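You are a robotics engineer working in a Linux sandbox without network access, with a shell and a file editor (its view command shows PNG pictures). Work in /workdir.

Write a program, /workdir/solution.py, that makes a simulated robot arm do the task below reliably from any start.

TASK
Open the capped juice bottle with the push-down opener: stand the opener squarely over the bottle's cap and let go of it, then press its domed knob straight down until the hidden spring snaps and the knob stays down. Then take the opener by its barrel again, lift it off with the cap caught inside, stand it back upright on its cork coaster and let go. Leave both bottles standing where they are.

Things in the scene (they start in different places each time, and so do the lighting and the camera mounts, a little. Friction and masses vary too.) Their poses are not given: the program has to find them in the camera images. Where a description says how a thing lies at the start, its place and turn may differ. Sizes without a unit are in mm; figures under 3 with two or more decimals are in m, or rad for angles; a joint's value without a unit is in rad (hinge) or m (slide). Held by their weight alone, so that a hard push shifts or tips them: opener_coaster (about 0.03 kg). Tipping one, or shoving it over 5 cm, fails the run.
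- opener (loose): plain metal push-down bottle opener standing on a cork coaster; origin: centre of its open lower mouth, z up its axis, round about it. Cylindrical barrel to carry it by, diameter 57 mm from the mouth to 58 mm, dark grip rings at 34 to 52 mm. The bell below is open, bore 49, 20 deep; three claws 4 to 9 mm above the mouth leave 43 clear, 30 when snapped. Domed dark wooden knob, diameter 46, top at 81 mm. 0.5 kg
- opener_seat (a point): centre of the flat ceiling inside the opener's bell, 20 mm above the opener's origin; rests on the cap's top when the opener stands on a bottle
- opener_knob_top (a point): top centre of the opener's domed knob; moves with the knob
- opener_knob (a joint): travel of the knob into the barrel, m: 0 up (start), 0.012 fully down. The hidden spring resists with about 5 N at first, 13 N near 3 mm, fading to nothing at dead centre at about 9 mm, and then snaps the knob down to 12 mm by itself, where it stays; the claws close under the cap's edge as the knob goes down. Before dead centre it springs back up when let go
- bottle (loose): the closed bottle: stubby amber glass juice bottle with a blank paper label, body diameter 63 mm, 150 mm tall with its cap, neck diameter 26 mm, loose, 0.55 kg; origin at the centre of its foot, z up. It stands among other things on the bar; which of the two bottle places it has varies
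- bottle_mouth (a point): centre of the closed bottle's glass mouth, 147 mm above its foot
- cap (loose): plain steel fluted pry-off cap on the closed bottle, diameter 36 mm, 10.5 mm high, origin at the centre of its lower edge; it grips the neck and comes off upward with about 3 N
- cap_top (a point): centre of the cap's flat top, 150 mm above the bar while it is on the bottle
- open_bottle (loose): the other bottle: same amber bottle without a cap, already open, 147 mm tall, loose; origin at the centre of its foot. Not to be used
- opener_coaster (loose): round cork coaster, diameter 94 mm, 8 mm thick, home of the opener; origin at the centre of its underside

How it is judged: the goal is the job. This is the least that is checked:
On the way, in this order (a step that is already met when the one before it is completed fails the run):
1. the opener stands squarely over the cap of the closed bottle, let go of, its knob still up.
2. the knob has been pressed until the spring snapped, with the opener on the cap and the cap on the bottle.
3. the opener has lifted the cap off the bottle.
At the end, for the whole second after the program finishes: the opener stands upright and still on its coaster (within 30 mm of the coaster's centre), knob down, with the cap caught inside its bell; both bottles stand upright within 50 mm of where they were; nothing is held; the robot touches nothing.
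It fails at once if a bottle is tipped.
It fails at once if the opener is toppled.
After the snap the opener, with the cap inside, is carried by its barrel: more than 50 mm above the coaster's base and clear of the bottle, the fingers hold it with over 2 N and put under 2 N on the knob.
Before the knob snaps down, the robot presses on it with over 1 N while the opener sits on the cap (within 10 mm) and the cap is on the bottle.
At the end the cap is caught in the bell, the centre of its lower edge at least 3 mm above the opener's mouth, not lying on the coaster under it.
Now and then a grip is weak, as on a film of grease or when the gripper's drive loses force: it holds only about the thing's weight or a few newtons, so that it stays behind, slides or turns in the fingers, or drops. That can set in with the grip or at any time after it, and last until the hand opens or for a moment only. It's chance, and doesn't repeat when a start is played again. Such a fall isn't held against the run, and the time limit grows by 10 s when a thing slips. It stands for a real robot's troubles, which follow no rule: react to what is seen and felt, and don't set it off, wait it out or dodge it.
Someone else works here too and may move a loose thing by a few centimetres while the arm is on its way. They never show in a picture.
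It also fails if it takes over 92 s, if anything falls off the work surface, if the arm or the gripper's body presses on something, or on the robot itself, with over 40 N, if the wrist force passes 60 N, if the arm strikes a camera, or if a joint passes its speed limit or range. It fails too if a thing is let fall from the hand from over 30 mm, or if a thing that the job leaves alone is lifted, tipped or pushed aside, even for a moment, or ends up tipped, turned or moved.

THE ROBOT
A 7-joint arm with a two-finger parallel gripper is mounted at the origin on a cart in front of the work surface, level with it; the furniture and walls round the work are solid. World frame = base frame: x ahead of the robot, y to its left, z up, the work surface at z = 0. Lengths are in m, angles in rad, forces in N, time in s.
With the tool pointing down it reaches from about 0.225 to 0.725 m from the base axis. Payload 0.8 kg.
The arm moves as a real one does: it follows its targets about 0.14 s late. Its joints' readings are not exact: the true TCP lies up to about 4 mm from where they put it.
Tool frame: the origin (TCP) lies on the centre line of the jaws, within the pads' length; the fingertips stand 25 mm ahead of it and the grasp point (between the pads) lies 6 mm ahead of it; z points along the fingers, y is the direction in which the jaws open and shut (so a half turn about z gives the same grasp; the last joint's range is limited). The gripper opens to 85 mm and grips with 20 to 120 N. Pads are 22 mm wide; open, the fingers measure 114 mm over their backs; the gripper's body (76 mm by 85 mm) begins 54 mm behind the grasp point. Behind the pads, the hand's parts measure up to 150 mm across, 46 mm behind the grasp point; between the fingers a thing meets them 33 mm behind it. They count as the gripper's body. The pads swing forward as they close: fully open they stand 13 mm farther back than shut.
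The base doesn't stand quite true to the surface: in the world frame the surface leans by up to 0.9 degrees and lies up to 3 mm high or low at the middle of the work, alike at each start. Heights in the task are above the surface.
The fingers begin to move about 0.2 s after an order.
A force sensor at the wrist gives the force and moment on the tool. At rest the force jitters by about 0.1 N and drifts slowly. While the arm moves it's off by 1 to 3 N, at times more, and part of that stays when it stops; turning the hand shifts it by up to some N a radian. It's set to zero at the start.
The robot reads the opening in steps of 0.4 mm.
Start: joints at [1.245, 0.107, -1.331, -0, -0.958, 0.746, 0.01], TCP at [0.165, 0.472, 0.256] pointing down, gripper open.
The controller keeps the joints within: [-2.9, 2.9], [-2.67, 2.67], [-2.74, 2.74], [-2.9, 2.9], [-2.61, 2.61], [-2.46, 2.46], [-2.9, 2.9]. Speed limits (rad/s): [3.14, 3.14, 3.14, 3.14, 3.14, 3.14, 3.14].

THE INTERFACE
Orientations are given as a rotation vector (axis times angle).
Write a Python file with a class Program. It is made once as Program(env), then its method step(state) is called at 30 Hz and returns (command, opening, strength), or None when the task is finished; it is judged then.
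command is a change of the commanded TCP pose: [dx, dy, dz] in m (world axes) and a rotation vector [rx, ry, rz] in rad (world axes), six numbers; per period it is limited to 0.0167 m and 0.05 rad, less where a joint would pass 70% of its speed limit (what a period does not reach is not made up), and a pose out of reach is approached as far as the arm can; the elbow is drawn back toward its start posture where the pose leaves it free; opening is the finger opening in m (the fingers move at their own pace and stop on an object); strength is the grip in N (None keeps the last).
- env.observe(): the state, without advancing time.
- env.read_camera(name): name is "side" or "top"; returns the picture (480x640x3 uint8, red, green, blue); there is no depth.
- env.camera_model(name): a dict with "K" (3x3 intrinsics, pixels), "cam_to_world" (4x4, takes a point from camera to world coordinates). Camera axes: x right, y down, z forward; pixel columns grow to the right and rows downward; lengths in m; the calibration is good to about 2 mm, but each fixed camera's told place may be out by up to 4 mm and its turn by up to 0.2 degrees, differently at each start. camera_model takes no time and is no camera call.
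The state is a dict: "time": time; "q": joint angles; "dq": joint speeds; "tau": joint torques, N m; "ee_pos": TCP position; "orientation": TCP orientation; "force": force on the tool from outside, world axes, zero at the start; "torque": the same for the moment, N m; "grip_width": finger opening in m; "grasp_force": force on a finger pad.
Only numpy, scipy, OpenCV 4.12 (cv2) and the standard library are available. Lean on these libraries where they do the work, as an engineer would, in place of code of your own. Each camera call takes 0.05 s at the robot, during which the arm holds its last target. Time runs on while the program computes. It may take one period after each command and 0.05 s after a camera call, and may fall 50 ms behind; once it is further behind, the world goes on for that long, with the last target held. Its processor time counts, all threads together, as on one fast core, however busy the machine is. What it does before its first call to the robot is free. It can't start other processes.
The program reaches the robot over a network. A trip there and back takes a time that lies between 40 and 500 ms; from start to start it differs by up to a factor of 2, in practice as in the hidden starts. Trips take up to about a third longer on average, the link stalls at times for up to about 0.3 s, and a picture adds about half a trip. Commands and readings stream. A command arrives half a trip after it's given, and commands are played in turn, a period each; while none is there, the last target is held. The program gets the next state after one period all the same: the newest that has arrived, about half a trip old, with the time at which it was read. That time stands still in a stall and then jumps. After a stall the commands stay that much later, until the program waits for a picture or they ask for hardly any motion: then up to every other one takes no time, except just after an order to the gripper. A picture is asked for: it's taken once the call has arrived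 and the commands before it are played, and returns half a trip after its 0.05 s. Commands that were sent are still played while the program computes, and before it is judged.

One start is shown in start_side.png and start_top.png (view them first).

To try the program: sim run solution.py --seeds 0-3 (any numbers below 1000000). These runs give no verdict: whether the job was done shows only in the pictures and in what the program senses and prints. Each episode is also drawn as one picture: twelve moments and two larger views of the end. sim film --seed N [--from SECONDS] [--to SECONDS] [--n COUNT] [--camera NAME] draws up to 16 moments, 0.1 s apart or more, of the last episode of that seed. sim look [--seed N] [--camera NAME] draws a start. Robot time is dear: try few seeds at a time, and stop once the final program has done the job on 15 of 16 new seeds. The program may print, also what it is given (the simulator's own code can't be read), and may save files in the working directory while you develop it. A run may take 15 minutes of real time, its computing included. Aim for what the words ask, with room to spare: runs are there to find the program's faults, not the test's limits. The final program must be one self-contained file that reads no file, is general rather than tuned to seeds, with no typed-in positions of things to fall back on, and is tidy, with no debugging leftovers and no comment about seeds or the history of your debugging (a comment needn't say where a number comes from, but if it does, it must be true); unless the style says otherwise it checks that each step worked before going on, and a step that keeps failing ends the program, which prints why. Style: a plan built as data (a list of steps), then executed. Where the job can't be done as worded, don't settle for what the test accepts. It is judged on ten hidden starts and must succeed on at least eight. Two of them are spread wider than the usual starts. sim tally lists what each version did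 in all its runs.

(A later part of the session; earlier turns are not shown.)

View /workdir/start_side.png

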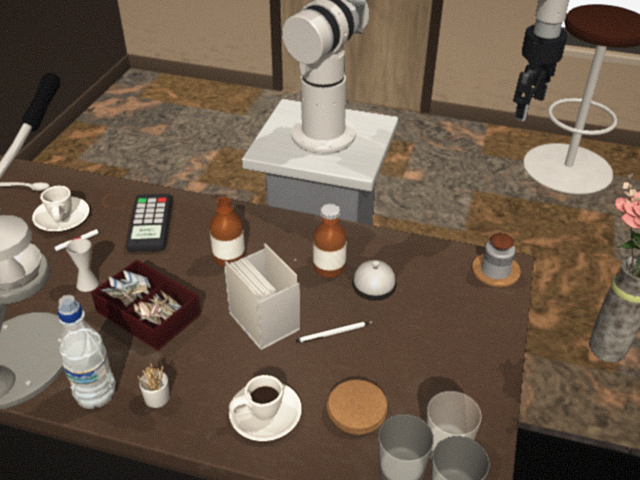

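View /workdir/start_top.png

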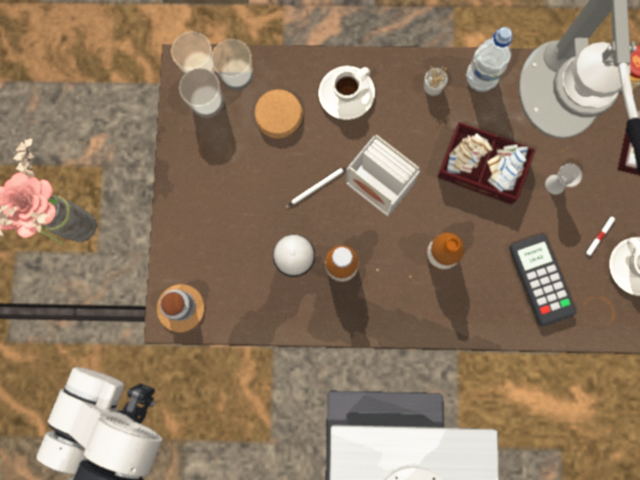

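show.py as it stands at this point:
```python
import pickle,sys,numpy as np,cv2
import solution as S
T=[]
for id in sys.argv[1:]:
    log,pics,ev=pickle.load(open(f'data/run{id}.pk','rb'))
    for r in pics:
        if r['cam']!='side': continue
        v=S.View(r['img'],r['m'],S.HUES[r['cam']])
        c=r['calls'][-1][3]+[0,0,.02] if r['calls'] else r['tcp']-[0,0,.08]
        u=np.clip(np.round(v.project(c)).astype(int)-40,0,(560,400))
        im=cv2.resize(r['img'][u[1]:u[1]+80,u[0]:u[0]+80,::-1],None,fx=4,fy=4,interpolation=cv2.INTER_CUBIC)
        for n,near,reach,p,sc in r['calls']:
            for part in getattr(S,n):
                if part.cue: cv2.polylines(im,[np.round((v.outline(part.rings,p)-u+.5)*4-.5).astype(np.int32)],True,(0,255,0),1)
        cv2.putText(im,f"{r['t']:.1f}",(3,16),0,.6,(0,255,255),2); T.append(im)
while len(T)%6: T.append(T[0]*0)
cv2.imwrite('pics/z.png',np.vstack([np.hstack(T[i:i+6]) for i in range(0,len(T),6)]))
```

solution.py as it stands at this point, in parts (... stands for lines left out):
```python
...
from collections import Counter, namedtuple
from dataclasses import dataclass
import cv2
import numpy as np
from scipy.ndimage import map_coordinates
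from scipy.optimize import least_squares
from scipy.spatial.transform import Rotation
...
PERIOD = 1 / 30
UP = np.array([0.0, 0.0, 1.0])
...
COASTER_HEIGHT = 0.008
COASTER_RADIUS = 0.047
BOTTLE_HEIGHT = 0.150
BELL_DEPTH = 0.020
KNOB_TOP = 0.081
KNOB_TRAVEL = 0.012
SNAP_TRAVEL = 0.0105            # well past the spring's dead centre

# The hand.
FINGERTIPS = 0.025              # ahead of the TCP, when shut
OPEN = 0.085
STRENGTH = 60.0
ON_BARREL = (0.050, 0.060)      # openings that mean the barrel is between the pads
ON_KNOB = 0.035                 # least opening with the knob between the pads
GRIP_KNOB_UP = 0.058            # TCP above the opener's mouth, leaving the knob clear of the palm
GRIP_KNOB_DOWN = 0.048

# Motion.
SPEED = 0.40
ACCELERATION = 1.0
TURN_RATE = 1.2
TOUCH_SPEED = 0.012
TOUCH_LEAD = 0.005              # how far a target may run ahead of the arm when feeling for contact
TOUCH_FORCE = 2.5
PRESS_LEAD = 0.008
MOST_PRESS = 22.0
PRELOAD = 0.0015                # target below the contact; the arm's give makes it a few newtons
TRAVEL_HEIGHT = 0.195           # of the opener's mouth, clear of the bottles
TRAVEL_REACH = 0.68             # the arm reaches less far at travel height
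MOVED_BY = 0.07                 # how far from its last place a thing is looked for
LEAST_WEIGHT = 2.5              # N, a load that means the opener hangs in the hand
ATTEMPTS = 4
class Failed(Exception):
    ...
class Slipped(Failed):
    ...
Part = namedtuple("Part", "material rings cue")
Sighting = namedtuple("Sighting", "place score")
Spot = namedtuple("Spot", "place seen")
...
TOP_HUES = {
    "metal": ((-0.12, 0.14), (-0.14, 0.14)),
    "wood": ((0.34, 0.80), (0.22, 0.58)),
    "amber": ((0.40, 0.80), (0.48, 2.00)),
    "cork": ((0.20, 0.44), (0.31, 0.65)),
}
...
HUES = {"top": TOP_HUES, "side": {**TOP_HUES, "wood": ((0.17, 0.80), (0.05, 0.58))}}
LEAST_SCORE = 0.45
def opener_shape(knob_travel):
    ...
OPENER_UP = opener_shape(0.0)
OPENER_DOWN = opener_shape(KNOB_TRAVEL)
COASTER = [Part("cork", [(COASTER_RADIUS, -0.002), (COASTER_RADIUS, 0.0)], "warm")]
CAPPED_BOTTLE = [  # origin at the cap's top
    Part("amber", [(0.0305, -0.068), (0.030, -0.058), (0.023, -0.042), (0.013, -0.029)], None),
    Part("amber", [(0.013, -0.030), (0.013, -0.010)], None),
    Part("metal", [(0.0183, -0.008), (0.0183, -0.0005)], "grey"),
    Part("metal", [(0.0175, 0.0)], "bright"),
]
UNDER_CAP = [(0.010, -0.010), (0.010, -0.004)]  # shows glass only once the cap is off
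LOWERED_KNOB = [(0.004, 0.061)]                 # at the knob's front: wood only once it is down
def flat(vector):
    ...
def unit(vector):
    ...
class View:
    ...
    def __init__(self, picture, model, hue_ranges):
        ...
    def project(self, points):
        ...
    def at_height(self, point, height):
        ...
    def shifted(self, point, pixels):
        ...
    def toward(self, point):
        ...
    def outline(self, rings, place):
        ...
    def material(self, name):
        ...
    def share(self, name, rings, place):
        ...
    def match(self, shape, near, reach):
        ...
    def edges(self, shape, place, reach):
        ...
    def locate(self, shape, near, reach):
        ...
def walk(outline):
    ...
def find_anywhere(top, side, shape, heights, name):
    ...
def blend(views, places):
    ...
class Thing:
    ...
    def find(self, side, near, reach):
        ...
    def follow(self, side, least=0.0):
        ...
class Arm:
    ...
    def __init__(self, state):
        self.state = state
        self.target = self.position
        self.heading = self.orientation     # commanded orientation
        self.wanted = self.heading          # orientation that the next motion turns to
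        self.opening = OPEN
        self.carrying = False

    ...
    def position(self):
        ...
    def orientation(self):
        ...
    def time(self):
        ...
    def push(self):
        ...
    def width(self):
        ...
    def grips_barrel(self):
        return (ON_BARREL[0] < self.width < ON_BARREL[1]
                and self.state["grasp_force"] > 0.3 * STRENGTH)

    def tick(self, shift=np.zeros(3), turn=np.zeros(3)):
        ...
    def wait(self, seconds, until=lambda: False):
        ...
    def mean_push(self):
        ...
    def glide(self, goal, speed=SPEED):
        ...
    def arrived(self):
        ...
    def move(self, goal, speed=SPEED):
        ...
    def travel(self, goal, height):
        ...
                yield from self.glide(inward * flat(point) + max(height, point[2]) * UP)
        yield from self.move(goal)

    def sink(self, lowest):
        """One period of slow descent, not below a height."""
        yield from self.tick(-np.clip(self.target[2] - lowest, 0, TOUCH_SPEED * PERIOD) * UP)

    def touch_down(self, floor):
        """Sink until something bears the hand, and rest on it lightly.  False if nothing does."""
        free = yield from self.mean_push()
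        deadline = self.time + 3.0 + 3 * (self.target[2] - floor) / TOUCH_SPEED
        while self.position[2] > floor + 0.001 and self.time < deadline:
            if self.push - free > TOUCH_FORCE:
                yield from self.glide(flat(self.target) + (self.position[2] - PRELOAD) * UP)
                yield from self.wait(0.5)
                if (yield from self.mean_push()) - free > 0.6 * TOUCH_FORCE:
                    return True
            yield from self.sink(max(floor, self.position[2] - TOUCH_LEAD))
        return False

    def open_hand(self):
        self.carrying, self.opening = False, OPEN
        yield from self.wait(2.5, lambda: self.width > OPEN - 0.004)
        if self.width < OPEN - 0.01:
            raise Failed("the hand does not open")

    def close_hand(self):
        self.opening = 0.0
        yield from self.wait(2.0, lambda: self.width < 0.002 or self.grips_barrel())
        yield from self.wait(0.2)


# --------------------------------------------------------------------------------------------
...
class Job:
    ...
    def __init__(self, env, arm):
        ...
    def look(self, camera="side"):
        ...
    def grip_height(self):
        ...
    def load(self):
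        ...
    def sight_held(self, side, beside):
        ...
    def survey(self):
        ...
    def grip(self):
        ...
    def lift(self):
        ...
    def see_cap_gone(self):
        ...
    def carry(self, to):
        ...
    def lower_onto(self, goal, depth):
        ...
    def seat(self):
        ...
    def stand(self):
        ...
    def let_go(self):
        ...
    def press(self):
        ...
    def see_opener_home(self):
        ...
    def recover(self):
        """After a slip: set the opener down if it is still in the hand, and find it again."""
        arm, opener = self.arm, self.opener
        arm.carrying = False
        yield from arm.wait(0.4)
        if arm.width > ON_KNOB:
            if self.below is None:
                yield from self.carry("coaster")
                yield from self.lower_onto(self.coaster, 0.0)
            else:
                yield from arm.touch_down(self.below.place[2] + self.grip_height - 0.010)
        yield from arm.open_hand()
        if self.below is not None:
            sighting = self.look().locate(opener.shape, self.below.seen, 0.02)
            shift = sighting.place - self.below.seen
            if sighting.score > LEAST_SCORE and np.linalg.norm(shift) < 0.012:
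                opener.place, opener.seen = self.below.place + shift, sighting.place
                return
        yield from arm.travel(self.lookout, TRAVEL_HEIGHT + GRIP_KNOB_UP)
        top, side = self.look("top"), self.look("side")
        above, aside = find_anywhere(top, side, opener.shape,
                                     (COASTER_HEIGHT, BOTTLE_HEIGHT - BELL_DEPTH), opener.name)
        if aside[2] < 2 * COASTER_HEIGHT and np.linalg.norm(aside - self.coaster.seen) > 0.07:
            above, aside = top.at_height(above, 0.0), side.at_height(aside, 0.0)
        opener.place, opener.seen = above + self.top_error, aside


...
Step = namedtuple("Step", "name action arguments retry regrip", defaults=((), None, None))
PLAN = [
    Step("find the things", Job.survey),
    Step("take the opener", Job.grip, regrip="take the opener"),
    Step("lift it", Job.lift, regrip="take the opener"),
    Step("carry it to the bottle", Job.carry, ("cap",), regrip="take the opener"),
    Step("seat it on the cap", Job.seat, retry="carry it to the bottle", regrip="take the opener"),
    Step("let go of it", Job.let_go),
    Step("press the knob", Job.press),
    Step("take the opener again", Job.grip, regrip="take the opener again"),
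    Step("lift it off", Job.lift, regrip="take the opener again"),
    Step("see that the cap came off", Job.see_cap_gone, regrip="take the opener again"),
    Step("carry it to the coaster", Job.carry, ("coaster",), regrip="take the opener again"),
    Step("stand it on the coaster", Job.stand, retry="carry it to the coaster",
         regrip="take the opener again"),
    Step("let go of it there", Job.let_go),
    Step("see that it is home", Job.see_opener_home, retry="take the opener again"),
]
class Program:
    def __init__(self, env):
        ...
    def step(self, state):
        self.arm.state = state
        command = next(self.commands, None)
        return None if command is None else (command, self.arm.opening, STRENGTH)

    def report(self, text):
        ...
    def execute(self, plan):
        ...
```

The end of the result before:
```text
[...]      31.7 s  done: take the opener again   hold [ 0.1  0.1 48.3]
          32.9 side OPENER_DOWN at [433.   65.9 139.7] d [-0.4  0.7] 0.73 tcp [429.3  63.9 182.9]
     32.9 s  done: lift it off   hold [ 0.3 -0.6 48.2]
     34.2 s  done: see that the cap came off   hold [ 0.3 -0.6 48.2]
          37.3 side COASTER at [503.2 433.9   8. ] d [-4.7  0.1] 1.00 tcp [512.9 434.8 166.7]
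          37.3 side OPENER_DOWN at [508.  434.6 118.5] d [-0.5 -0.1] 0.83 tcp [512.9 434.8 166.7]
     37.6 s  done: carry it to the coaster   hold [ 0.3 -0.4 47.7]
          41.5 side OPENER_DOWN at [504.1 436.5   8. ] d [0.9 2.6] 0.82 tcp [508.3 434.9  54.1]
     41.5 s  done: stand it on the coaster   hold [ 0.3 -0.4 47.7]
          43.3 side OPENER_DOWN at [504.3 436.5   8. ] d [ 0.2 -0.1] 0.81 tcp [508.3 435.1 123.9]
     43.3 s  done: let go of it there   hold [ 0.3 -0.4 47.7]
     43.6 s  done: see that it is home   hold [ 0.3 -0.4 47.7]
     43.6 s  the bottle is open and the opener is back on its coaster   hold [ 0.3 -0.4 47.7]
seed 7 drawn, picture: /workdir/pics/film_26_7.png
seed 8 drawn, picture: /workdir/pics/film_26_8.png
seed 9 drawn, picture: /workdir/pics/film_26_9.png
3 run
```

```bash
cd /workdir; cat > lg.py <<'E'
import pickle,sys,numpy as np
np.set_printoptions(precision=1,suppress=True,linewidth=200,floatmode='fixed')
log,pics,ev=pickle.load(open(f'data/run{sys.argv[1]}.pk','rb'))
a,b=float(sys.argv[2]),float(sys.argv[3]); k=int(sys.argv[4]) if len(sys.argv)>4 else 2
for l in [l for l in log if a<=l['time']<=b][::k]:
    print(f"{l['time']:.2f} tz {l['target'][2]*1e3:.1f}",l['ee_pos']*1e3,l['force'],l['torque']*100,f"w{l['grip_width']*1e3:.1f} g{l['grasp_force']:.1f} o{l['opening']*1e3:.0f}")
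E
python3 lg.py 14510241 8.3 11 2; echo; python3 lg.py 14776560 8 14.3 3; echo; python3 lg.py 14776560 40.8 43 2; echo; python3 lg.py 14677960 31.2 33.4 2; python3 show.py 14776560
```

View /workdir/pics/z.png

```text
8.31 tz 66.0 [488.7 470.7  65.9] [-0.2 -0.8 -0.2] [-3.4  2.0 -0.6] w78.5 g0.0 o0
8.38 tz 66.0 [488.6 470.7  65.8] [-0.2 -0.7 -0.5] [-3.1  1.4  0.0] w69.3 g0.0 o0
8.44 tz 66.0 [488.6 470.1  65.7] [ 0.0 -2.5  1.5] [-33.6  -0.1  -1.7] w59.9 g0.4 o0
8.51 tz 66.0 [489.5 470.3  67.2] [ 0.4 -0.4 -3.0] [  3.8 -10.3   0.1] w54.4 g67.4 o0
8.57 tz 66.0 [489.9 470.9  66.6] [ 1.6 -0.6 -0.6] [ -8.3 -25.6   0.9] w54.4 g67.7 o0
8.63 tz 66.0 [489.1 470.8  66.6] [ 0.1 -0.8  3.1] [-31.7   8.0  -2.7] w54.4 g68.3 o0
8.71 tz 66.0 [489.0 470.9  66.5] [-1.0 -0.4  2.4] [-4.6 17.7 -2.6] w54.4 g68.2 o0
8.77 tz 66.1 [489.1 470.8  66.0] [-0.2 -1.1  1.2] [-3.5  0.2 -4.3] w55.8 g16.4 o0
8.82 tz 66.1 [489.0 470.8  65.9] [-0.0 -0.3  0.3] [ 8.8  2.4 -2.0] w55.8 g14.7 o0
8.91 tz 66.1 [489.0 470.8  65.8] [ 0.2 -0.2  0.6] [ 7.4 -4.0 -3.1] w55.8 g13.9 o0
8.97 tz 66.1 [489.0 470.8  65.9] [ 0.1 -0.1  0.0] [11.9 -3.5 -2.9] w55.8 g13.9 o0
9.03 tz 66.1 [489.0 470.8  65.9] [ 0.4  0.0 -0.3] [10.5 -7.7 -3.1] w55.8 g13.8 o0
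9.11 tz 66.1 [489.0 470.7  65.8] [ 0.4  0.3 -0.5] [13.8 -7.6 -2.8] w55.8 g13.8 o0
9.18 tz 66.1 [488.9 470.7  65.8] [ 0.3 -0.0 -0.8] [12.7 -7.5 -1.6] w55.8 g13.7 o0
9.24 tz 66.1 [488.9 470.7  65.8] [ 0.4  0.1 -0.5] [12.1 -7.1 -1.9] w55.8 g13.7 o0
9.28 tz 66.1 [489.0 470.7  65.9] [ 0.6  0.2 -0.9] [12.8 -9.2 -1.9] w55.8 g13.7 o0
9.37 tz 65.3 [488.8 470.6  65.9] [ 0.5  0.0 -1.1] [11.8 -7.0 -1.6] w55.8 g13.7 o0
9.44 tz 64.5 [488.8 470.6  65.9] [ 0.2 -0.1 -1.2] [11.8 -8.0 -2.0] w55.8 g13.7 o0
9.51 tz 63.7 [488.8 470.6  65.9] [ 0.2  0.1 -1.2] [12.0 -6.5 -1.3] w55.8 g13.7 o0
9.57 tz 62.9 [488.8 470.6  65.9] [ 0.1 -0.1 -1.0] [ 7.7 -2.8 -1.1] w55.8 g13.7 o0
9.63 tz 62.1 [488.8 470.6  65.9] [-0.3 -0.5  0.4] [-0.8  3.1 -1.0] w55.8 g13.8 o0
9.71 tz 61.3 [488.8 470.6  65.8] [-0.7 -1.0  1.1] [-10.6   8.4  -2.8] w55.8 g13.9 o0
9.78 tz 60.5 [489.1 470.7  65.3] [-0.4 -1.3  1.2] [-14.3   4.7  -2.4] w55.8 g14.2 o0
9.83 tz 59.7 [489.2 470.7  64.6] [-0.3 -1.4  1.0] [-15.5   2.3  -3.1] w55.8 g13.8 o0
9.91 tz 58.9 [489.4 470.7  63.8] [-0.0 -1.4  1.5] [-16.4   1.8  -2.4] w55.8 g13.8 o0
9.97 tz 58.1 [489.4 470.8  63.0] [ 0.1 -1.7  1.6] [-17.0   0.6  -2.4] w55.8 g13.8 o0
10.03 tz 57.3 [489.4 470.8  61.8] [-0.2 -1.4  1.2] [-12.9  -0.7  -2.3] w55.8 g13.8 o0
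10.11 tz 56.5 [489.3 470.8  60.5] [ 0.1 -1.3  1.2] [-11.9  -1.6  -2.8] w55.8 g13.8 o0
10.18 tz 56.0 [489.2 470.8  59.5] [-0.0 -1.6  1.0] [-12.2  -1.0  -2.2] w55.8 g13.8 o0
10.24 tz 56.0 [489.1 470.8  58.6] [ 0.1 -1.4  1.2] [-11.5  -0.1  -2.0] w55.8 g13.8 o0
10.31 tz 56.0 [489.0 470.8  57.8] [-0.1 -1.3  1.2] [-10.3  -0.8  -2.3] w56.2 g13.8 o0
10.38 tz 56.0 [489.0 470.8  56.9] [-0.3 -1.5  1.2] [-8.3 -0.2 -1.8] w56.2 g13.8 o85
10.44 tz 56.0 [488.9 470.8  56.4] [-0.1 -1.3  1.1] [-6.7 -0.9 -2.4] w56.2 g13.8 o85
10.49 tz 56.0 [488.9 470.8  56.2] [-0.0 -1.2  1.1] [-6.7 -0.6 -1.8] w56.2 g13.8 o85
10.57 tz 56.0 [488.9 470.9  56.3] [-0.2 -1.3  0.9] [-7.7  0.2 -2.0] w56.2 g13.8 o85
10.62 tz 56.0 [488.9 470.8  56.3] [-0.1 -1.2  1.1] [-7.3  0.5 -1.0] w56.2 g13.8 o85
10.69 tz 56.0 [488.9 470.8  56.2] [-0.2 -0.9  0.1] [-6.9  1.0 -1.2] w56.6 g0.5 o85
10.77 tz 56.0 [488.7 471.1  55.7] [-0.2 -0.5 -0.2] [-2.8  1.1 -0.8] w66.4 g0.0 o85
10.84 tz 56.0 [488.6 471.2  55.6] [-0.4 -0.4 -0.1] [-1.9  2.8 -0.8] w77.0 g0.0 o85
10.88 tz 56.4 [488.7 471.1  55.7] [-0.3 -0.6  0.0] [-2.7  0.8 -0.2] w82.1 g0.0 o85

8.02 tz 66.0 [362.3 314.6  66.1] [-0.6  1.1 -0.0] [-1.8  2.0 -1.6] w83.6 g0.0 o0
8.12 tz 66.0 [362.2 314.5  65.9] [-0.6  1.1  0.0] [-1.6  1.4 -1.1] w69.3 g0.0 o0
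8.22 tz 66.0 [362.1 314.8  66.0] [-1.7  1.7 15.5] [-43.2  -9.7  -2.5] w56.2 g19.7 o0
8.32 tz 66.0 [363.3 315.4  66.6] [-0.2  2.0  2.7] [18.0 -0.8  0.3] w54.8 g65.3 o0
8.42 tz 66.0 [363.1 315.3  66.6] [-0.6  1.8  2.8] [15.3  4.3  0.9] w54.8 g65.3 o0
8.53 tz 66.7 [362.9 315.2  66.1] [-0.2  2.3  1.0] [20.9 -1.7 -0.3] w55.8 g27.2 o0
8.62 tz 68.6 [362.9 315.2  66.1] [-0.2  1.8  1.7] [18.0 -4.5 -0.8] w55.8 g24.8 o0
8.72 tz 71.0 [362.8 315.1  66.0] [0.3 2.2 1.0] [ 22.6 -11.5  -1.4] w55.8 g24.7 o0
8.82 tz 73.4 [361.8 314.2  66.0] [0.3 2.0 0.4] [ 19.5 -13.8  -2.3] w55.8 g24.7 o0
8.93 tz 75.3 [359.7 312.3  66.2] [ 0.1  1.5 -2.8] [ 6.5 -3.4 -2.0] w55.8 g24.4 o0
9.03 tz 76.0 [359.0 311.6  68.4] [-0.5  0.4 -2.5] [-8.2  5.1 -0.4] w55.8 g21.8 o0
9.12 tz 76.0 [360.6 313.0  72.1] [-0.4  0.2 -1.0] [-6.4  3.1  1.0] w55.8 g15.7 o0
9.21 tz 76.0 [361.8 314.2  74.8] [-0.7  1.1 -2.0] [-1.8  2.6 -0.4] w55.5 g22.2 o0
9.32 tz 76.0 [361.8 314.1  75.2] [-0.3  1.3 -2.3] [ 3.2 -3.0 -0.8] w55.1 g24.7 o0
9.43 tz 76.0 [361.8 314.2  75.5] [-0.6  1.3 -2.5] [ 1.4  0.0 -0.4] w55.1 g24.7 o0
9.53 tz 76.0 [361.8 314.1  75.6] [-0.8  1.4 -2.5] [ 1.5  0.4 -0.7] w55.1 g24.7 o0
9.62 tz 76.0 [361.7 314.2  75.6] [-0.6  1.0 -2.4] [ 0.4  2.2 -1.1] w55.1 g24.7 o0
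9.72 tz 75.2 [361.8 314.2  75.7] [-0.8  1.0 -2.4] [-2.1  3.3 -1.4] w55.1 g24.7 o0
9.82 tz 74.0 [361.8 314.2  75.8] [-0.7  1.0 -2.4] [-3.0  4.2 -0.5] w55.1 g24.7 o0
9.93 tz 72.8 [361.7 314.1  75.7] [-0.8  1.1 -2.5] [-1.0  4.2 -0.5] w55.1 g24.7 o0
10.03 tz 71.6 [361.8 314.1  75.7] [-0.7  0.9 -2.2] [-3.4  5.8 -0.2] w55.1 g24.8 o0
10.12 tz 71.2 [362.1 314.4  75.7] [-1.9  0.4  0.5] [-17.5  20.4  -1.3] w55.1 g25.0 o0
10.22 tz 73.9 [363.5 315.3  75.4] [-1.3  0.2  2.4] [-19.8  16.3  -0.4] w55.1 g25.7 o0
10.32 tz 74.2 [364.1 315.5  73.7] [-0.0  0.4  2.6] [-13.6  -3.0  -0.9] w55.1 g29.4 o0
10.42 tz 74.2 [364.1 315.4  73.2] [0.2 0.8 1.2] [ -7.2 -11.9  -0.4] w55.1 g30.3 o0
10.53 tz 74.2 [364.0 315.5  73.2] [0.5 1.3 0.1] [  3.7 -21.0  -0.4] w55.1 g30.0 o0
10.62 tz 74.2 [363.0 314.9  73.1] [0.2 1.7 0.7] [ 14.8 -11.4  -1.5] w55.5 g24.9 o0
10.72 tz 74.2 [362.4 314.3  73.2] [ 0.1  1.4 -0.4] [14.9 -9.5 -2.6] w55.5 g24.7 o0
10.82 tz 74.2 [362.0 314.0  73.2] [ 0.0  1.7 -1.3] [10.7 -8.2 -2.6] w55.5 g24.6 o0
10.93 tz 74.2 [361.8 313.7  73.2] [-0.1  1.5 -2.1] [ 7.9 -7.9 -1.6] w55.5 g24.5 o0
11.02 tz 73.0 [361.6 313.7  73.3] [ 0.0  1.7 -2.2] [ 7.1 -6.6 -1.8] w55.5 g24.4 o0
11.02 tz 71.8 [361.6 313.7  73.3] [ 0.0  1.7 -2.2] [ 7.1 -6.6 -1.8] w55.5 g24.4 o0
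11.02 tz 70.6 [361.6 313.7  73.3] [ 0.0  1.7 -2.2] [ 7.1 -6.6 -1.8] w55.5 g24.4 o0
11.32 tz 69.4 [361.6 313.7  73.5] [-0.1  1.3 -2.1] [ 4.9 -2.4 -1.0] w55.5 g24.1 o0
11.43 tz 68.4 [361.6 313.7  73.4] [-0.2  1.4 -2.1] [ 4.5 -1.8 -1.5] w55.5 g24.1 o0
11.52 tz 68.4 [361.6 313.7  73.5] [-0.9  1.0 -1.4] [-5.0  9.7 -1.4] w55.5 g24.2 o0
11.62 tz 69.7 [361.9 313.8  73.3] [-1.4  0.0  2.0] [-24.4  21.2  -0.7] w55.5 g24.7 o0
11.71 tz 71.9 [363.0 314.3  72.1] [-0.7 -0.4  2.5] [-28.7   4.2  -0.9] w55.5 g26.5 o0
11.82 tz 71.9 [363.3 314.4  70.4] [-0.1 -0.7  2.6] [-29.7  -6.8  -1.2] w55.5 g25.6 o0
11.93 tz 71.9 [363.1 314.3  69.2] [ 0.3 -0.3  2.2] [-24.4 -15.5  -0.4] w55.5 g24.8 o0
12.02 tz 71.9 [362.8 314.6  69.2] [0.5 0.2 1.0] [-18.4 -15.1  -1.2] w55.5 g24.7 o0
12.12 tz 71.9 [362.2 314.6  69.2] [ 0.3  1.7 -1.1] [  4.6 -15.0  -1.3] w55.5 g24.4 o0
12.22 tz 71.9 [360.7 314.0  69.3] [-0.0  1.6 -2.3] [ 6.2 -4.9 -1.5] w55.5 g24.3 o0
12.31 tz 71.9 [360.6 313.9  69.6] [-0.2  1.5 -2.2] [ 5.9 -1.4 -1.4] w55.5 g23.9 o0
12.42 tz 71.5 [360.6 313.9  70.4] [-0.7  0.7 -2.0] [-1.5  6.9 -1.6] w55.5 g22.9 o0
12.52 tz 70.3 [360.7 313.9  70.9] [-0.9  0.6 -1.9] [-7.7  8.4 -0.6] w55.5 g22.4 o0
12.62 tz 69.1 [360.9 314.0  71.3] [-0.8  0.7 -1.9] [-9.9  8.1 -0.8] w55.5 g22.0 o0
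12.72 tz 67.9 [360.9 314.0  71.3] [-0.6  0.6 -1.7] [-8.9  5.9 -1.2] w55.5 g22.0 o0
12.81 tz 66.7 [361.0 314.1  71.2] [-1.4  0.3 -1.0] [-12.4  15.8  -2.1] w55.5 g22.1 o0
12.93 tz 68.7 [362.6 315.2  71.2] [-1.2  0.4  1.8] [-17.2  20.3  -1.8] w55.5 g24.6 o0
13.03 tz 69.7 [363.7 315.7  70.2] [-0.4 -0.2  2.2] [-18.9   7.2  -0.9] w55.5 g25.8 o0
13.12 tz 69.7 [363.8 315.7  69.2] [0.1 0.5 0.3] [-10.0  -8.3  -1.4] w55.5 g26.9 o0
13.22 tz 69.7 [363.8 315.7  69.2] [0.2 0.8 0.6] [ -6.0 -12.7  -1.2] w55.5 g27.0 o0
13.32 tz 69.7 [363.8 315.7  69.2] [ 0.6  1.5 -0.1] [  4.3 -18.9  -1.4] w55.5 g26.9 o0
13.42 tz 69.7 [363.0 315.3  69.2] [0.0 1.5 0.5] [ 15.0 -10.1  -1.3] w55.5 g26.9 o0
13.51 tz 69.7 [362.7 315.1  69.2] [ 0.5  1.5 -0.3] [16.0 -9.8 -2.4] w55.5 g26.9 o0
13.62 tz 69.7 [362.1 314.6  69.2] [ 0.2  1.7 -0.1] [15.5 -8.9 -2.0] w55.5 g26.8 o0
13.72 tz 69.7 [361.9 314.4  69.2] [-0.1  1.8 -0.5] [ 13.7 -10.0  -2.0] w55.5 g25.2 o85
13.82 tz 69.7 [361.8 314.3  69.2] [-0.0  1.8 -0.9] [12.8 -7.4 -1.9] w55.5 g24.7 o85
13.93 tz 69.7 [361.7 314.2  69.2] [-0.1  1.8 -1.1] [13.4 -6.6 -1.8] w55.5 g24.7 o85
14.03 tz 69.7 [361.7 314.1  69.2] [ 0.1  2.0 -1.1] [14.6 -5.9 -1.5] w55.5 g24.7 o85
14.11 tz 69.7 [361.1 313.4  69.3] [-1.0  1.2 -0.3] [-2.4  3.2 -1.9] w65.0 g0.0 o85
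14.22 tz 69.7 [361.2 313.5  69.4] [-0.5  1.0 -0.4] [-2.3  1.9 -1.3] w80.7 g0.0 o85

40.80 tz 172.5 [475.2 -36.3 172.5] [-0.3  0.9 -0.3] [-1.4  1.2 -1.1] w81.8 g0.0 o0
40.87 tz 172.5 [475.2 -36.3 172.4] [-0.5  0.7 -0.3] [-1.9  1.4 -0.9] w72.6 g0.0 o0
40.93 tz 172.5 [475.2 -36.3 172.4] [-0.4  0.6 -0.3] [-2.0  1.6 -1.3] w63.5 g0.0 o0
41.00 tz 172.5 [475.1 -35.9 172.9] [-1.4  3.0 -2.7] [24.9 21.1 -0.0] w55.1 g64.4 o0
41.05 tz 172.5 [474.9 -35.9 172.8] [-2.2  2.3  3.7] [12.2 18.5 -0.4] w55.1 g65.3 o0
41.12 tz 172.5 [475.1 -36.1 172.8] [-1.5  1.2  3.7] [17.0 21.5 -1.1] w55.1 g64.9 o0
41.19 tz 172.5 [475.2 -36.1 172.8] [-1.1  1.9  2.1] [17.3 18.5 -1.0] w55.1 g64.8 o0
41.26 tz 172.6 [475.1 -36.0 172.8] [-1.4  1.5  1.7] [ 8.4 19.8 -0.5] w55.1 g65.0 o0
41.33 tz 173.1 [475.0 -36.1 172.7] [-1.8  1.4  2.9] [18.3 18.1 -1.4] w55.1 g64.9 o0
41.40 tz 174.2 [475.1 -36.1 172.8] [-1.2  1.3  1.9] [14.0 18.3 -0.5] w55.1 g65.0 o0
41.47 tz 175.5 [475.1 -36.0 172.8] [-1.1  1.5  2.0] [11.3 19.4 -0.5] w55.1 g65.0 o0
41.53 tz 177.1 [475.1 -36.1 172.8] [-1.4  1.5  2.1] [15.6 19.3 -1.8] w55.1 g64.9 o0
41.60 tz 178.6 [475.1 -36.0 172.8] [-1.1  1.1  2.0] [11.7 11.1 -0.8] w55.1 g65.0 o0
41.67 tz 180.1 [475.0 -36.1 172.8] [-0.4  1.5  1.5] [11.7 -0.6 -1.3] w55.1 g65.0 o0
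41.73 tz 181.3 [475.0 -36.1 172.8] [ 0.3  1.4 -1.9] [  6.8 -13.6  -1.7] w55.1 g64.7 o0
41.80 tz 182.2 [473.8 -36.2 172.9] [-0.4  1.1 -4.9] [-3.4 -3.6 -1.2] w55.1 g64.3 o0
41.84 tz 182.5 [472.4 -36.1 173.2] [-0.7  0.8 -5.3] [-2.1  8.1 -1.9] w55.1 g64.2 o0
41.85 tz 182.5 [472.2 -36.0 173.3] [-0.7  0.6 -5.5] [-2.0  9.4 -2.0] w55.1 g64.2 o0
41.85 tz 182.5 [472.2 -36.0 173.3] [-0.7  0.6 -5.5] [-2.0  9.4 -2.0] w55.1 g64.2 o0
42.07 tz 182.5 [475.2 -36.2 180.8] [-0.4  0.9 -4.6] [ 0.7  2.7 -0.7] w55.1 g63.7 o0
42.12 tz 182.5 [475.0 -36.2 181.4] [-0.7  1.0 -4.8] [-1.4  1.8 -1.3] w55.1 g61.9 o0
42.17 tz 182.5 [474.8 -36.2 181.4] [ 0.0  1.0 -9.2] [-3.2 -0.4 -1.0] w54.8 g73.6 o0
42.27 tz 182.5 [474.4 -36.2 181.5] [-0.8  1.1 -5.5] [-1.9  4.7 -1.6] w54.8 g72.8 o0
42.31 tz 182.5 [474.6 -36.2 181.8] [-0.6  1.3 -5.1] [-0.8  3.5 -0.8] w54.8 g72.8 o0
42.40 tz 182.5 [474.9 -36.2 182.2] [-0.6  1.0 -5.1] [-2.9  2.1 -1.6] w54.8 g72.8 o0
42.47 tz 182.5 [474.9 -36.2 182.2] [-0.5  0.7 -5.1] [-1.3  3.0 -1.4] w54.8 g72.8 o0
42.53 tz 182.5 [474.9 -36.2 182.2] [-0.6  0.9 -5.2] [-1.9  1.8 -1.0] w54.8 g72.8 o0
42.77 tz 184.5 [474.9 -36.2 182.2] [-0.6  0.9 -5.1] [-1.9  1.6 -1.6] w54.8 g72.8 o0
42.77 tz 189.8 [474.9 -36.2 182.2] [-0.6  0.9 -5.1] [-1.9  1.6 -1.6] w54.8 g72.8 o0
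42.93 tz 197.7 [474.9 -36.2 182.2] [-0.5  0.9 -5.2] [-2.0  2.3 -0.8] w54.8 g72.8 o0
42.99 tz 207.1 [474.9 -36.2 182.2] [-0.5  0.8 -5.1] [-1.4  2.6 -1.6] w54.8 g72.8 o0

31.23 tz 172.9 [429.7  63.7 173.2] [-0.8 -0.6 -0.2] [-1.1  1.3  1.3] w85.0 g0.0 o0
31.31 tz 172.9 [429.7  63.7 173.2] [-0.9 -0.6 -0.3] [-1.7  1.3  1.0] w78.5 g0.0 o0
31.38 tz 172.9 [429.9  63.7 173.2] [-0.7 -0.6 -0.1] [-1.5  0.5  1.6] w69.3 g0.0 o0
31.43 tz 172.9 [429.8  63.7 173.2] [-0.8 -0.5 -0.1] [-1.8  1.5  1.5] w62.0 g0.0 o0
31.50 tz 172.9 [430.2  63.3 174.0] [-1.2 -1.1 -1.7] [-11.3  10.1   1.1] w55.1 g64.2 o0
31.57 tz 172.9 [430.0  63.6 173.6] [-0.9 -0.4 -1.7] [-2.9  7.2  1.8] w55.1 g64.6 o0
31.61 tz 172.9 [429.9  63.5 173.6] [-0.9 -1.4 -1.7] [-18.3   3.1   2.3] w55.1 g64.6 o0
31.71 tz 172.9 [429.9  63.6 173.6] [-1.5 -1.4  2.1] [-19.1  12.9   2.4] w55.1 g65.0 o0
31.77 tz 173.2 [429.9  63.5 173.6] [-1.4 -1.1  1.7] [-7.9 12.5  1.9] w55.1 g65.0 o0
31.82 tz 174.1 [429.9  63.5 173.6] [-1.3 -1.5  2.3] [-19.2  14.8   3.1] w55.1 g65.0 o0
31.90 tz 175.3 [429.9  63.5 173.6] [-1.2 -1.4  2.4] [-16.5  15.1   2.2] w55.1 g65.0 o0
31.98 tz 176.7 [429.9  63.5 173.5] [-1.4 -1.3  2.3] [-13.5  15.0   2.3] w55.1 g65.0 o0
32.04 tz 178.3 [429.9  63.5 173.6] [-1.0 -1.3  2.1] [-13.2   8.6   2.9] w55.1 g65.0 o0
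32.10 tz 179.8 [429.9  63.5 173.6] [-0.5 -1.2  1.4] [-13.1   0.4   2.4] w55.1 g65.0 o0
32.17 tz 181.2 [429.8  63.5 173.6] [-0.1 -1.1 -0.0] [ -9.4 -15.2   2.0] w55.1 g64.9 o0
32.23 tz 182.2 [429.5  63.6 173.6] [ 0.2 -0.6 -3.1] [ -1.3 -18.7   1.3] w55.1 g64.6 o0
32.30 tz 182.8 [427.4  63.7 173.9] [-0.8 -0.7 -5.9] [-1.4 -9.7  1.5] w55.1 g64.2 o0
32.38 tz 182.9 [427.8  63.6 176.0] [-0.0 -1.0 -6.3] [ -8.1 -13.8   2.0] w55.1 g64.3 o0
32.44 tz 182.9 [428.2  63.9 178.7] [-0.8 -0.7 -5.0] [-1.6 -0.4  1.2] w55.1 g64.3 o0
32.48 tz 182.9 [428.5  64.1 179.9] [-0.9 -0.3 -4.8] [3.8 0.7 1.6] w55.1 g64.3 o0
32.58 tz 182.9 [429.4  63.9 182.0] [-0.6 -0.7 -5.2] [-4.5 -3.7  1.8] w55.1 g64.3 o0
32.64 tz 182.9 [429.1  64.1 182.4] [-0.9 -0.2 -5.1] [2.9 0.9 1.9] w55.1 g64.3 o0
32.70 tz 182.9 [429.2  64.0 182.6] [-0.8 -0.4 -5.6] [-0.8 -2.0  1.8] w55.1 g64.3 o0
32.77 tz 182.9 [429.3  64.1 182.7] [-0.9 -0.8 -5.4] [-1.9  0.1  1.9] w55.1 g64.3 o0
32.84 tz 182.9 [429.3  64.0 182.9] [-0.8 -0.8 -5.4] [-0.8  1.4  2.5] w55.1 g64.3 o0
32.89 tz 183.4 [429.3  63.9 182.9] [-0.8 -0.9 -5.3] [-3.4  0.9  1.1] w55.1 g64.3 o0
33.21 tz 186.9 [429.4  64.0 183.1] [-0.7 -1.2 -5.4] [-4.8  4.3  1.4] w55.1 g64.3 o0
33.30 tz 193.2 [429.4  64.0 183.1] [-1.0 -1.0 -5.5] [-5.5  4.2  1.8] w55.1 g64.3 o0
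33.37 tz 201.4 [429.3  64.0 183.1] [-0.8 -0.9 -5.7] [-5.3  2.7  1.6] w55.1 g64.3 o0
```

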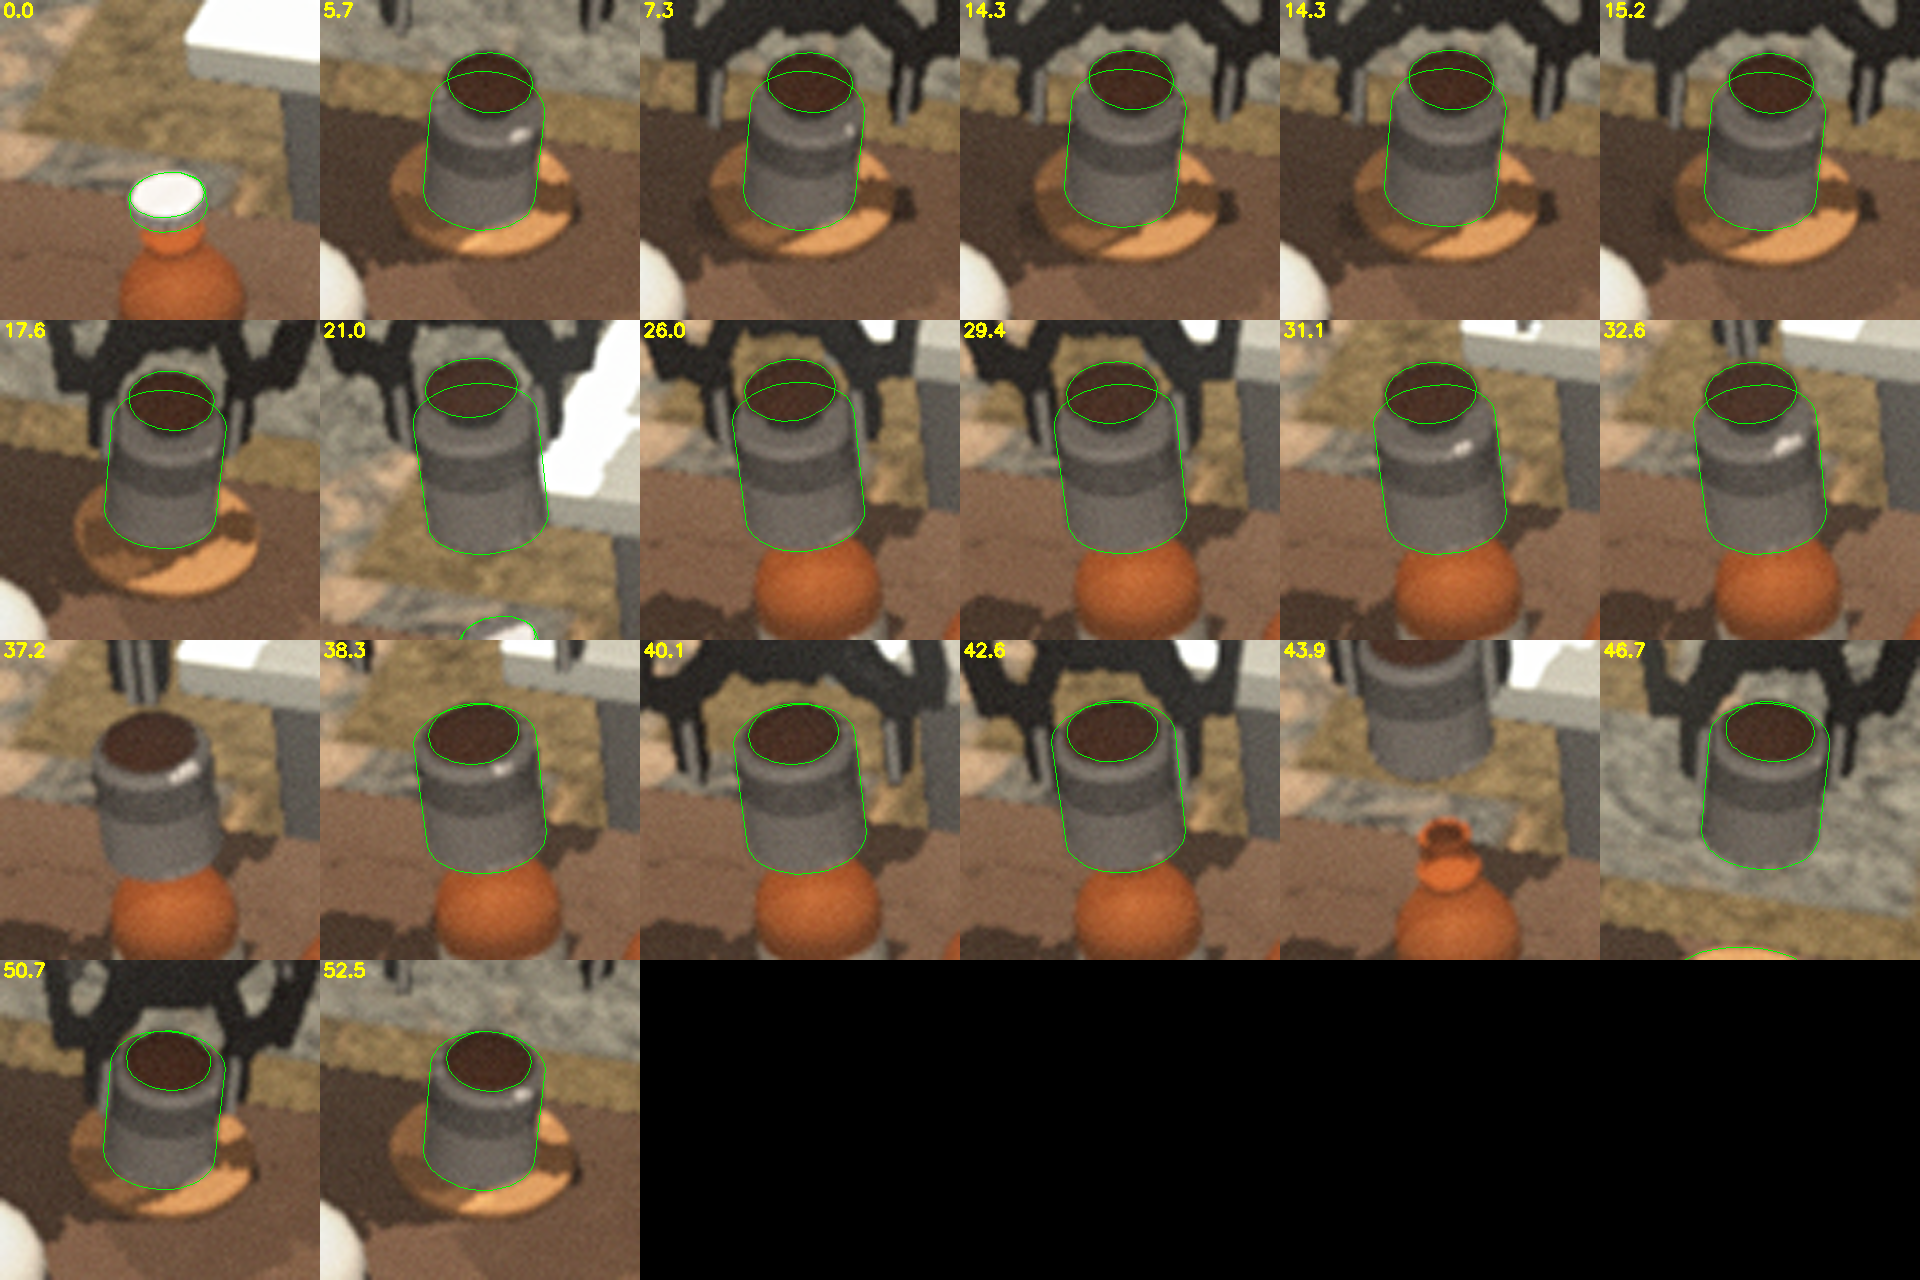

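```bash
cd /workdir; python3 lg.py 14510241 35.3 36.3 2; python3 - <<'E'
s=open('solution.py').read()
s=s.replace('''self.state["grasp_force"] > 0.3 * STRENGTH)''','''self.state["grasp_force"] > FIRM)''')
s=s.replace('''STRENGTH = 60.0
''','''STRENGTH = 60.0
FULL_STRENGTH = 120.0
FIRM = 42.0                     # least pad force of a sound grip
''')
s=s.replace('''    def touch_down(self, floor):
        """Sink until something bears the hand, and rest on it lightly.  False if nothing does."""
        free = yield from self.mean_push()
''','''    def touch_down(self, floor, free=None):
        """Sink until something bears the hand, and rest on it lightly.  False if nothing does."""
        if free is None:
            free = yield from self.mean_push()
''')
s=s.replace('''                yield from arm.touch_down(self.below.place[2] + self.grip_height - 0.010)
''','''                rest = (self.below.place + self.hold)[2]
                yield from arm.touch_down(rest - 0.002, self.empty_push)
''')
s=s.replace('''        arm.carrying = False
        yield from arm.wait(0.4)
''','''        arm.carrying = False
        if self.below is None:
            arm.strength = FULL_STRENGTH
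        yield from arm.wait(0.4)
''')
s=s.replace('''        self.opening = OPEN
        self.carrying''','''        self.opening, self.strength = OPEN, STRENGTH
        self.carrying''')
s=s.replace('''        self.carrying, self.opening = False, OPEN
''','''        self.carrying, self.opening, self.strength = False, OPEN, STRENGTH
''')
s=s.replace("self.arm.opening, STRENGTH)","self.arm.opening, self.arm.strength)")
s=s.replace('''        yield from self.wait(2.0, lambda: self.width < 0.002 or self.grips_barrel())
''','''        yield from self.wait(2.0, lambda: self.width < 0.002 or self.state["grasp_force"] > 5)
''').replace('''        yield from self.wait(0.2)


# ---''','''        yield from self.wait(0.3)


# ---''')
open('solution.py','w').write(s)
E
cat > brief.sh <<'E'
#!/bin/bash
grep -E "^seed .*ran|peaks|id |failed|stopping|is open|Error|Trace|line |seat it|lift it|carry it|fail" $1 | cut -c1-170
E
chmod +x brief.sh; sim run dev.py --seeds 11-16 > out.txt; ./brief.sh out.txt; grep -E "130. \] d|CAPPED|COASTER" out.txt | cut -c1-130 | awk '{print}' | grep -v "DOWN\| 0.0 "
```

```text
35.32 tz 175.5 [471.9  87.2 173.5] [-0.2 -0.4  0.7] [ 9.1 -0.2 -0.8] w55.8 g32.3 o0
35.39 tz 176.9 [471.8  87.2 173.5] [ 0.2 -0.6  0.3] [ 4.0 -3.6 -0.4] w55.8 g32.3 o0
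35.46 tz 178.5 [471.8  87.2 173.6] [ 0.4 -0.5 -0.0] [  4.3 -11.0  -1.8] w55.8 g32.3 o0
35.52 tz 180.1 [471.7  87.1 173.6] [ 0.9 -0.3 -0.4] [  8.6 -17.8  -0.9] w55.8 g32.3 o0
35.59 tz 181.4 [470.5  86.9 173.6] [ 0.7 -0.5 -1.5] [  3.9 -14.3  -0.5] w55.8 g32.3 o0
35.66 tz 182.5 [469.0  86.6 173.8] [-0.1 -0.4 -3.1] [ 1.1 -3.8 -1.0] w55.8 g31.8 o0
35.72 tz 183.0 [468.5  86.5 174.8] [-0.5 -0.6 -3.7] [-0.6  1.1  0.2] w55.8 g30.8 o0
35.79 tz 183.1 [469.1  86.6 177.3] [-0.2 -0.4 -5.4] [-3.5 -0.6 -0.4] w55.1 g68.8 o0
35.86 tz 183.1 [469.5  86.7 178.8] [-0.3 -0.6 -5.9] [-2.1 -1.1 -0.1] w55.1 g68.8 o0
35.92 tz 183.1 [469.6  86.7 180.4] [-0.5 -0.6 -5.1] [-3.3  5.0 -0.3] w55.1 g68.8 o0
35.99 tz 183.1 [470.5  86.9 182.0] [-0.3 -0.5 -5.5] [-1.7 -1.1 -0.2] w55.1 g68.9 o0
36.05 tz 183.1 [471.0  87.0 182.7] [-0.1 -0.5 -5.2] [ 0.0 -2.5 -0.7] w55.1 g68.9 o0
36.12 tz 183.1 [470.8  87.0 182.9] [-0.5 -0.7 -5.0] [-2.6  1.5 -1.3] w55.1 g68.9 o0
36.19 tz 183.1 [470.7  86.9 182.8] [-0.3 -0.7 -5.4] [-1.7  0.5 -0.4] w55.1 g68.9 o0
36.25 tz 183.1 [470.8  87.0 182.9] [-0.3 -0.7 -5.2] [-2.4  0.7  0.1] w55.1 g68.9 o0
seed 11: ran (45.83 s, 0.47 s of it while the program computed)
  peaks (forces smoothed over 0.04 s; joint_speed as a share of its limit): {'wrist_N': 10.72, 'joint_speed': 0.38}
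    id 14532313
     10.4 s  done: lift it   hold [ 0.1 -0.4 59.1]
     14.4 s  done: carry it to the bottle   hold [ 0.1 -0.5 56. ]
     19.7 s  done: seat it on the cap   hold [ 0.1 -0.5 56. ]
     33.5 s  done: lift it off   hold [-0.1 -0.2 48.5]
     38.6 s  done: carry it to the coaster   hold [-0.1 -0.1 45.8]
     44.4 s  the bottle is open and the opener is back on its coaster   hold [-0.1 -0.1 45.8]
seed 12: ran (48.91 s, 0.44 s of it while the program computed)
  peaks (forces smoothed over 0.04 s; joint_speed as a share of its limit): {'wrist_N': 10.86, 'joint_speed': 0.38}
    id 14721861
     10.4 s  done: lift it   hold [-0.1 -2.9 58.4]
     14.5 s  done: carry it to the bottle   hold [ 0.1 -3.3 53.6]
     22.4 s  done: seat it on the cap   hold [ 0.1 -3.3 53.6]
     36.9 s  done: lift it off   hold [-0.2  0.2 48.2]
     41.6 s  done: carry it to the coaster   hold [-0.3 -1.7 44.9]
     47.5 s  the bottle is open and the opener is back on its coaster   hold [-0.3 -1.7 44.9]
seed 13: ran (47.22 s, 0.45 s of it while the program computed)
  peaks (forces smoothed over 0.04 s; joint_speed as a share of its limit): {'wrist_N': 10.65, 'joint_speed': 0.38}
    id 14757744
     10.6 s  done: lift it   hold [-0.  -2.4 58.9]
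     14.3 s  done: carry it to the bottle   hold [-0.1 -2.1 54.8]
     22.0 s  done: seat it on the cap   hold [-0.1 -2.1 54.8]
     35.6 s  done: lift it off   hold [-0.1  0.3 48.1]
     40.1 s  done: carry it to the coaster   hold [-0.2 -2.2 48.9]
     45.8 s  the bottle is open and the opener is back on its coaster   hold [-0.2 -2.2 48.9]
seed 14: ran (43.63 s, 0.27 s of it while the program computed)
  peaks (forces smoothed over 0.04 s; joint_speed as a share of its limit): {'wrist_N': 10.71, 'joint_speed': 0.38}
    id 14817881
     10.0 s  done: lift it   hold [ 0.3 -2.8 58.6]
     13.7 s  done: carry it to the bottle   hold [-0.3 -0.9 55.7]
     18.6 s  done: seat it on the cap   hold [-0.3 -0.9 55.7]
     32.3 s  done: lift it off   hold [ 0.2 -0.1 47.9]
     36.5 s  done: carry it to the coaster   hold [ 0.2 -1.8 45.6]
     42.2 s  the bottle is open and the opener is back on its coaster   hold [ 0.2 -1.8 45.6]
seed 15: ran (47.83 s, 0.25 s of it while the program computed)
  peaks (forces smoothed over 0.04 s; joint_speed as a share of its limit): {'wrist_N': 10.76, 'joint_speed': 0.37}
    id 14812675
     10.6 s  done: lift it   hold [ 0.3 -5.3 58.4]
     14.7 s  done: carry it to the bottle   hold [ 0.4 -5.5 54.5]
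     22.5 s  done: seat it on the cap   hold [ 0.4 -5.5 54.5]
     36.0 s  done: lift it off   hold [-0.1 -0.1 48.1]
     41.0 s  done: carry it to the coaster   hold [-0.1 -4.4 44.5]
     46.4 s  the bottle is open and the opener is back on its coaster   hold [-0.1 -4.4 44.5]
seed 16: ran (44.25 s, 0.2 s of it while the program computed)
  peaks (forces smoothed over 0.04 s; joint_speed as a share of its limit): {'wrist_N': 11.35, 'joint_speed': 0.38}
    id 14822838
     10.5 s  done: lift it   hold [ 0.1  1.2 59.9]
     14.1 s  done: carry it to the bottle   hold [ 0.2  0.9 56.7]
     19.3 s  done: seat it on the cap   hold [ 0.2  0.9 56.7]
     32.5 s  done: lift it off   hold [-0.2  0.  48.5]
     36.8 s  done: carry it to the coaster   hold [-0.2  1.8 46.4]
     42.9 s  the bottle is open and the opener is back on its coaster   hold [-0.2  1.8 46.4]
          14.0 side CAPPED_BOTTLE at [487.9  -5.5 150. ] d [0. 0.] 0.85 tcp [448.1 -16.5 254.2]
          19.7 side OPENER_UP at [488.2  -5.5 130. ] d [0.3 0.1] 0.83 tcp [476.9  -5.3 185.9]
          21.6 side OPENER_UP at [488.8  -5.7 130. ] d [ 0.6 -0.2] 0.83 tcp [476.3  -5.6 245.2]
          23.3 side OPENER_UP at [488.7  -5.6 130. ] d [-0.1  0.1] 0.83 tcp [477.3  -5.8 245.9]
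          38.2 side COASTER at [415.6 434.5   8. ] d [ 5.1 -2.2] 1.00 tcp [405.9 437.8 167.1]
          14.1 side CAPPED_BOTTLE at [497.1  17.8 150. ] d [0.6 0.2] 0.84 tcp [462.9   5.  253.6]
          19.1 side OPENER_UP at [494.1  16.7 130. ] d [-2.4 -0.9] 0.82 tcp [492.   14.9 186.1]
          22.4 side OPENER_UP at [497.   17.5 130. ] d [ 0.5 -0. ] 0.82 tcp [494.9  15.8 186.1]
          24.2 side OPENER_UP at [497.3  17.5 130. ] d [ 0.3 -0.1] 0.82 tcp [494.4  15.8 245.5]
          25.8 side OPENER_UP at [497.4  17.5 130. ] d [0. 0.] 0.84 tcp [495.   15.5 246. ]
          41.2 side COASTER at [376.3 467.    8. ] d [-5.   5.2] 0.99 tcp [384.6 464.2 166.9]
          13.9 side CAPPED_BOTTLE at [462.4 106.1 150. ] d [0.4 0.1] 0.76 tcp [435.2  96.3 254.3]
          19.1 side OPENER_UP at [460.2 105.7 130. ] d [-1.8 -0.2] 0.83 tcp [464.6 104.5 186.9]
          22.0 side OPENER_UP at [462.1 106.1 130. ] d [0.1 0.2] 0.84 tcp [466.5 104.9 186.9]
          23.9 side OPENER_UP at [462.5 106.3 130. ] d [0.4 0.2] 0.85 tcp [466.3 104.7 246.9]
          25.5 side OPENER_UP at [462.4 106.2 130. ] d [-0.1 -0. ] 0.85 tcp [466.7 104.8 246.8]
          39.7 side COASTER at [425.4 408.1   8. ] d [-4.3 -5.9] 0.99 tcp [436.9 414.2 166.3]
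          13.3 side CAPPED_BOTTLE at [442.7  98.1 150. ] d [ 0.  -0.1] 0.69 tcp [405.5  89.3 254.1]
          18.6 side OPENER_UP at [441.8  98.9 130. ] d [-0.8  0.7] 0.80 tcp [434.2  99.8 186.7]
          20.3 side OPENER_UP at [442.6  99.3 130. ] d [0.8 0.4] 0.80 tcp [433.8 100.  246.3]
          22.1 side OPENER_UP at [442.3  99.5 130. ] d [-0.3  0.2] 0.81 tcp [434.9 100.1 246.7]
          36.1 side COASTER at [452.2 434.9   8. ] d [-3.8  3.6] 0.99 tcp [453.9 436.  167.3]
          14.3 side CAPPED_BOTTLE at [ 466.  -104.3  150. ] d [0.  0.1] 0.86 tcp [ 434.3 -125.1  253.8]
          19.4 side OPENER_UP at [ 464.9 -105.5  130. ] d [-1.1 -1.2] 0.82 tcp [ 462.1 -112.4  185.6]
          22.5 side OPENER_UP at [ 466.3 -104.6  130. ] d [ 0.3 -0.3] 0.83 tcp [ 463.7 -111.4  185.6]
          24.3 side OPENER_UP at [ 466.6 -104.8  130. ] d [ 0.3 -0.2] 0.82 tcp [ 463.5 -111.3  245.2]
          25.9 side OPENER_UP at [ 466.8 -104.8  130. ] d [0.1 0. ] 0.83 tcp [ 463.7 -111.6  245.6]
          40.6 side COASTER at [484. 376.   8.] d [ 3.1 -2.8] 0.99 tcp [482.5 379.1 167.1]
          13.8 side CAPPED_BOTTLE at [473.5  62.3 150. ] d [ 0.2 -0. ] 0.76 tcp [436.7  53.  255.4]
          19.3 side OPENER_UP at [474.3  62.4 130. ] d [1.  0.1] 0.84 tcp [466.7  62.1 186.5]
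          20.9 side OPENER_UP at [474.2  62.3 130. ] d [-0.1 -0.1] 0.83 tcp [466.2  61.8 245.9]
          22.5 side OPENER_UP at [474.2  62.3 130. ] d [0. 0.] 0.83 tcp [466.5  61.7 246.4]
          36.5 side COASTER at [439.2 375.8   8. ] d [1.4 5.6] 0.99 tcp [434.3 370.5 167.3]
```

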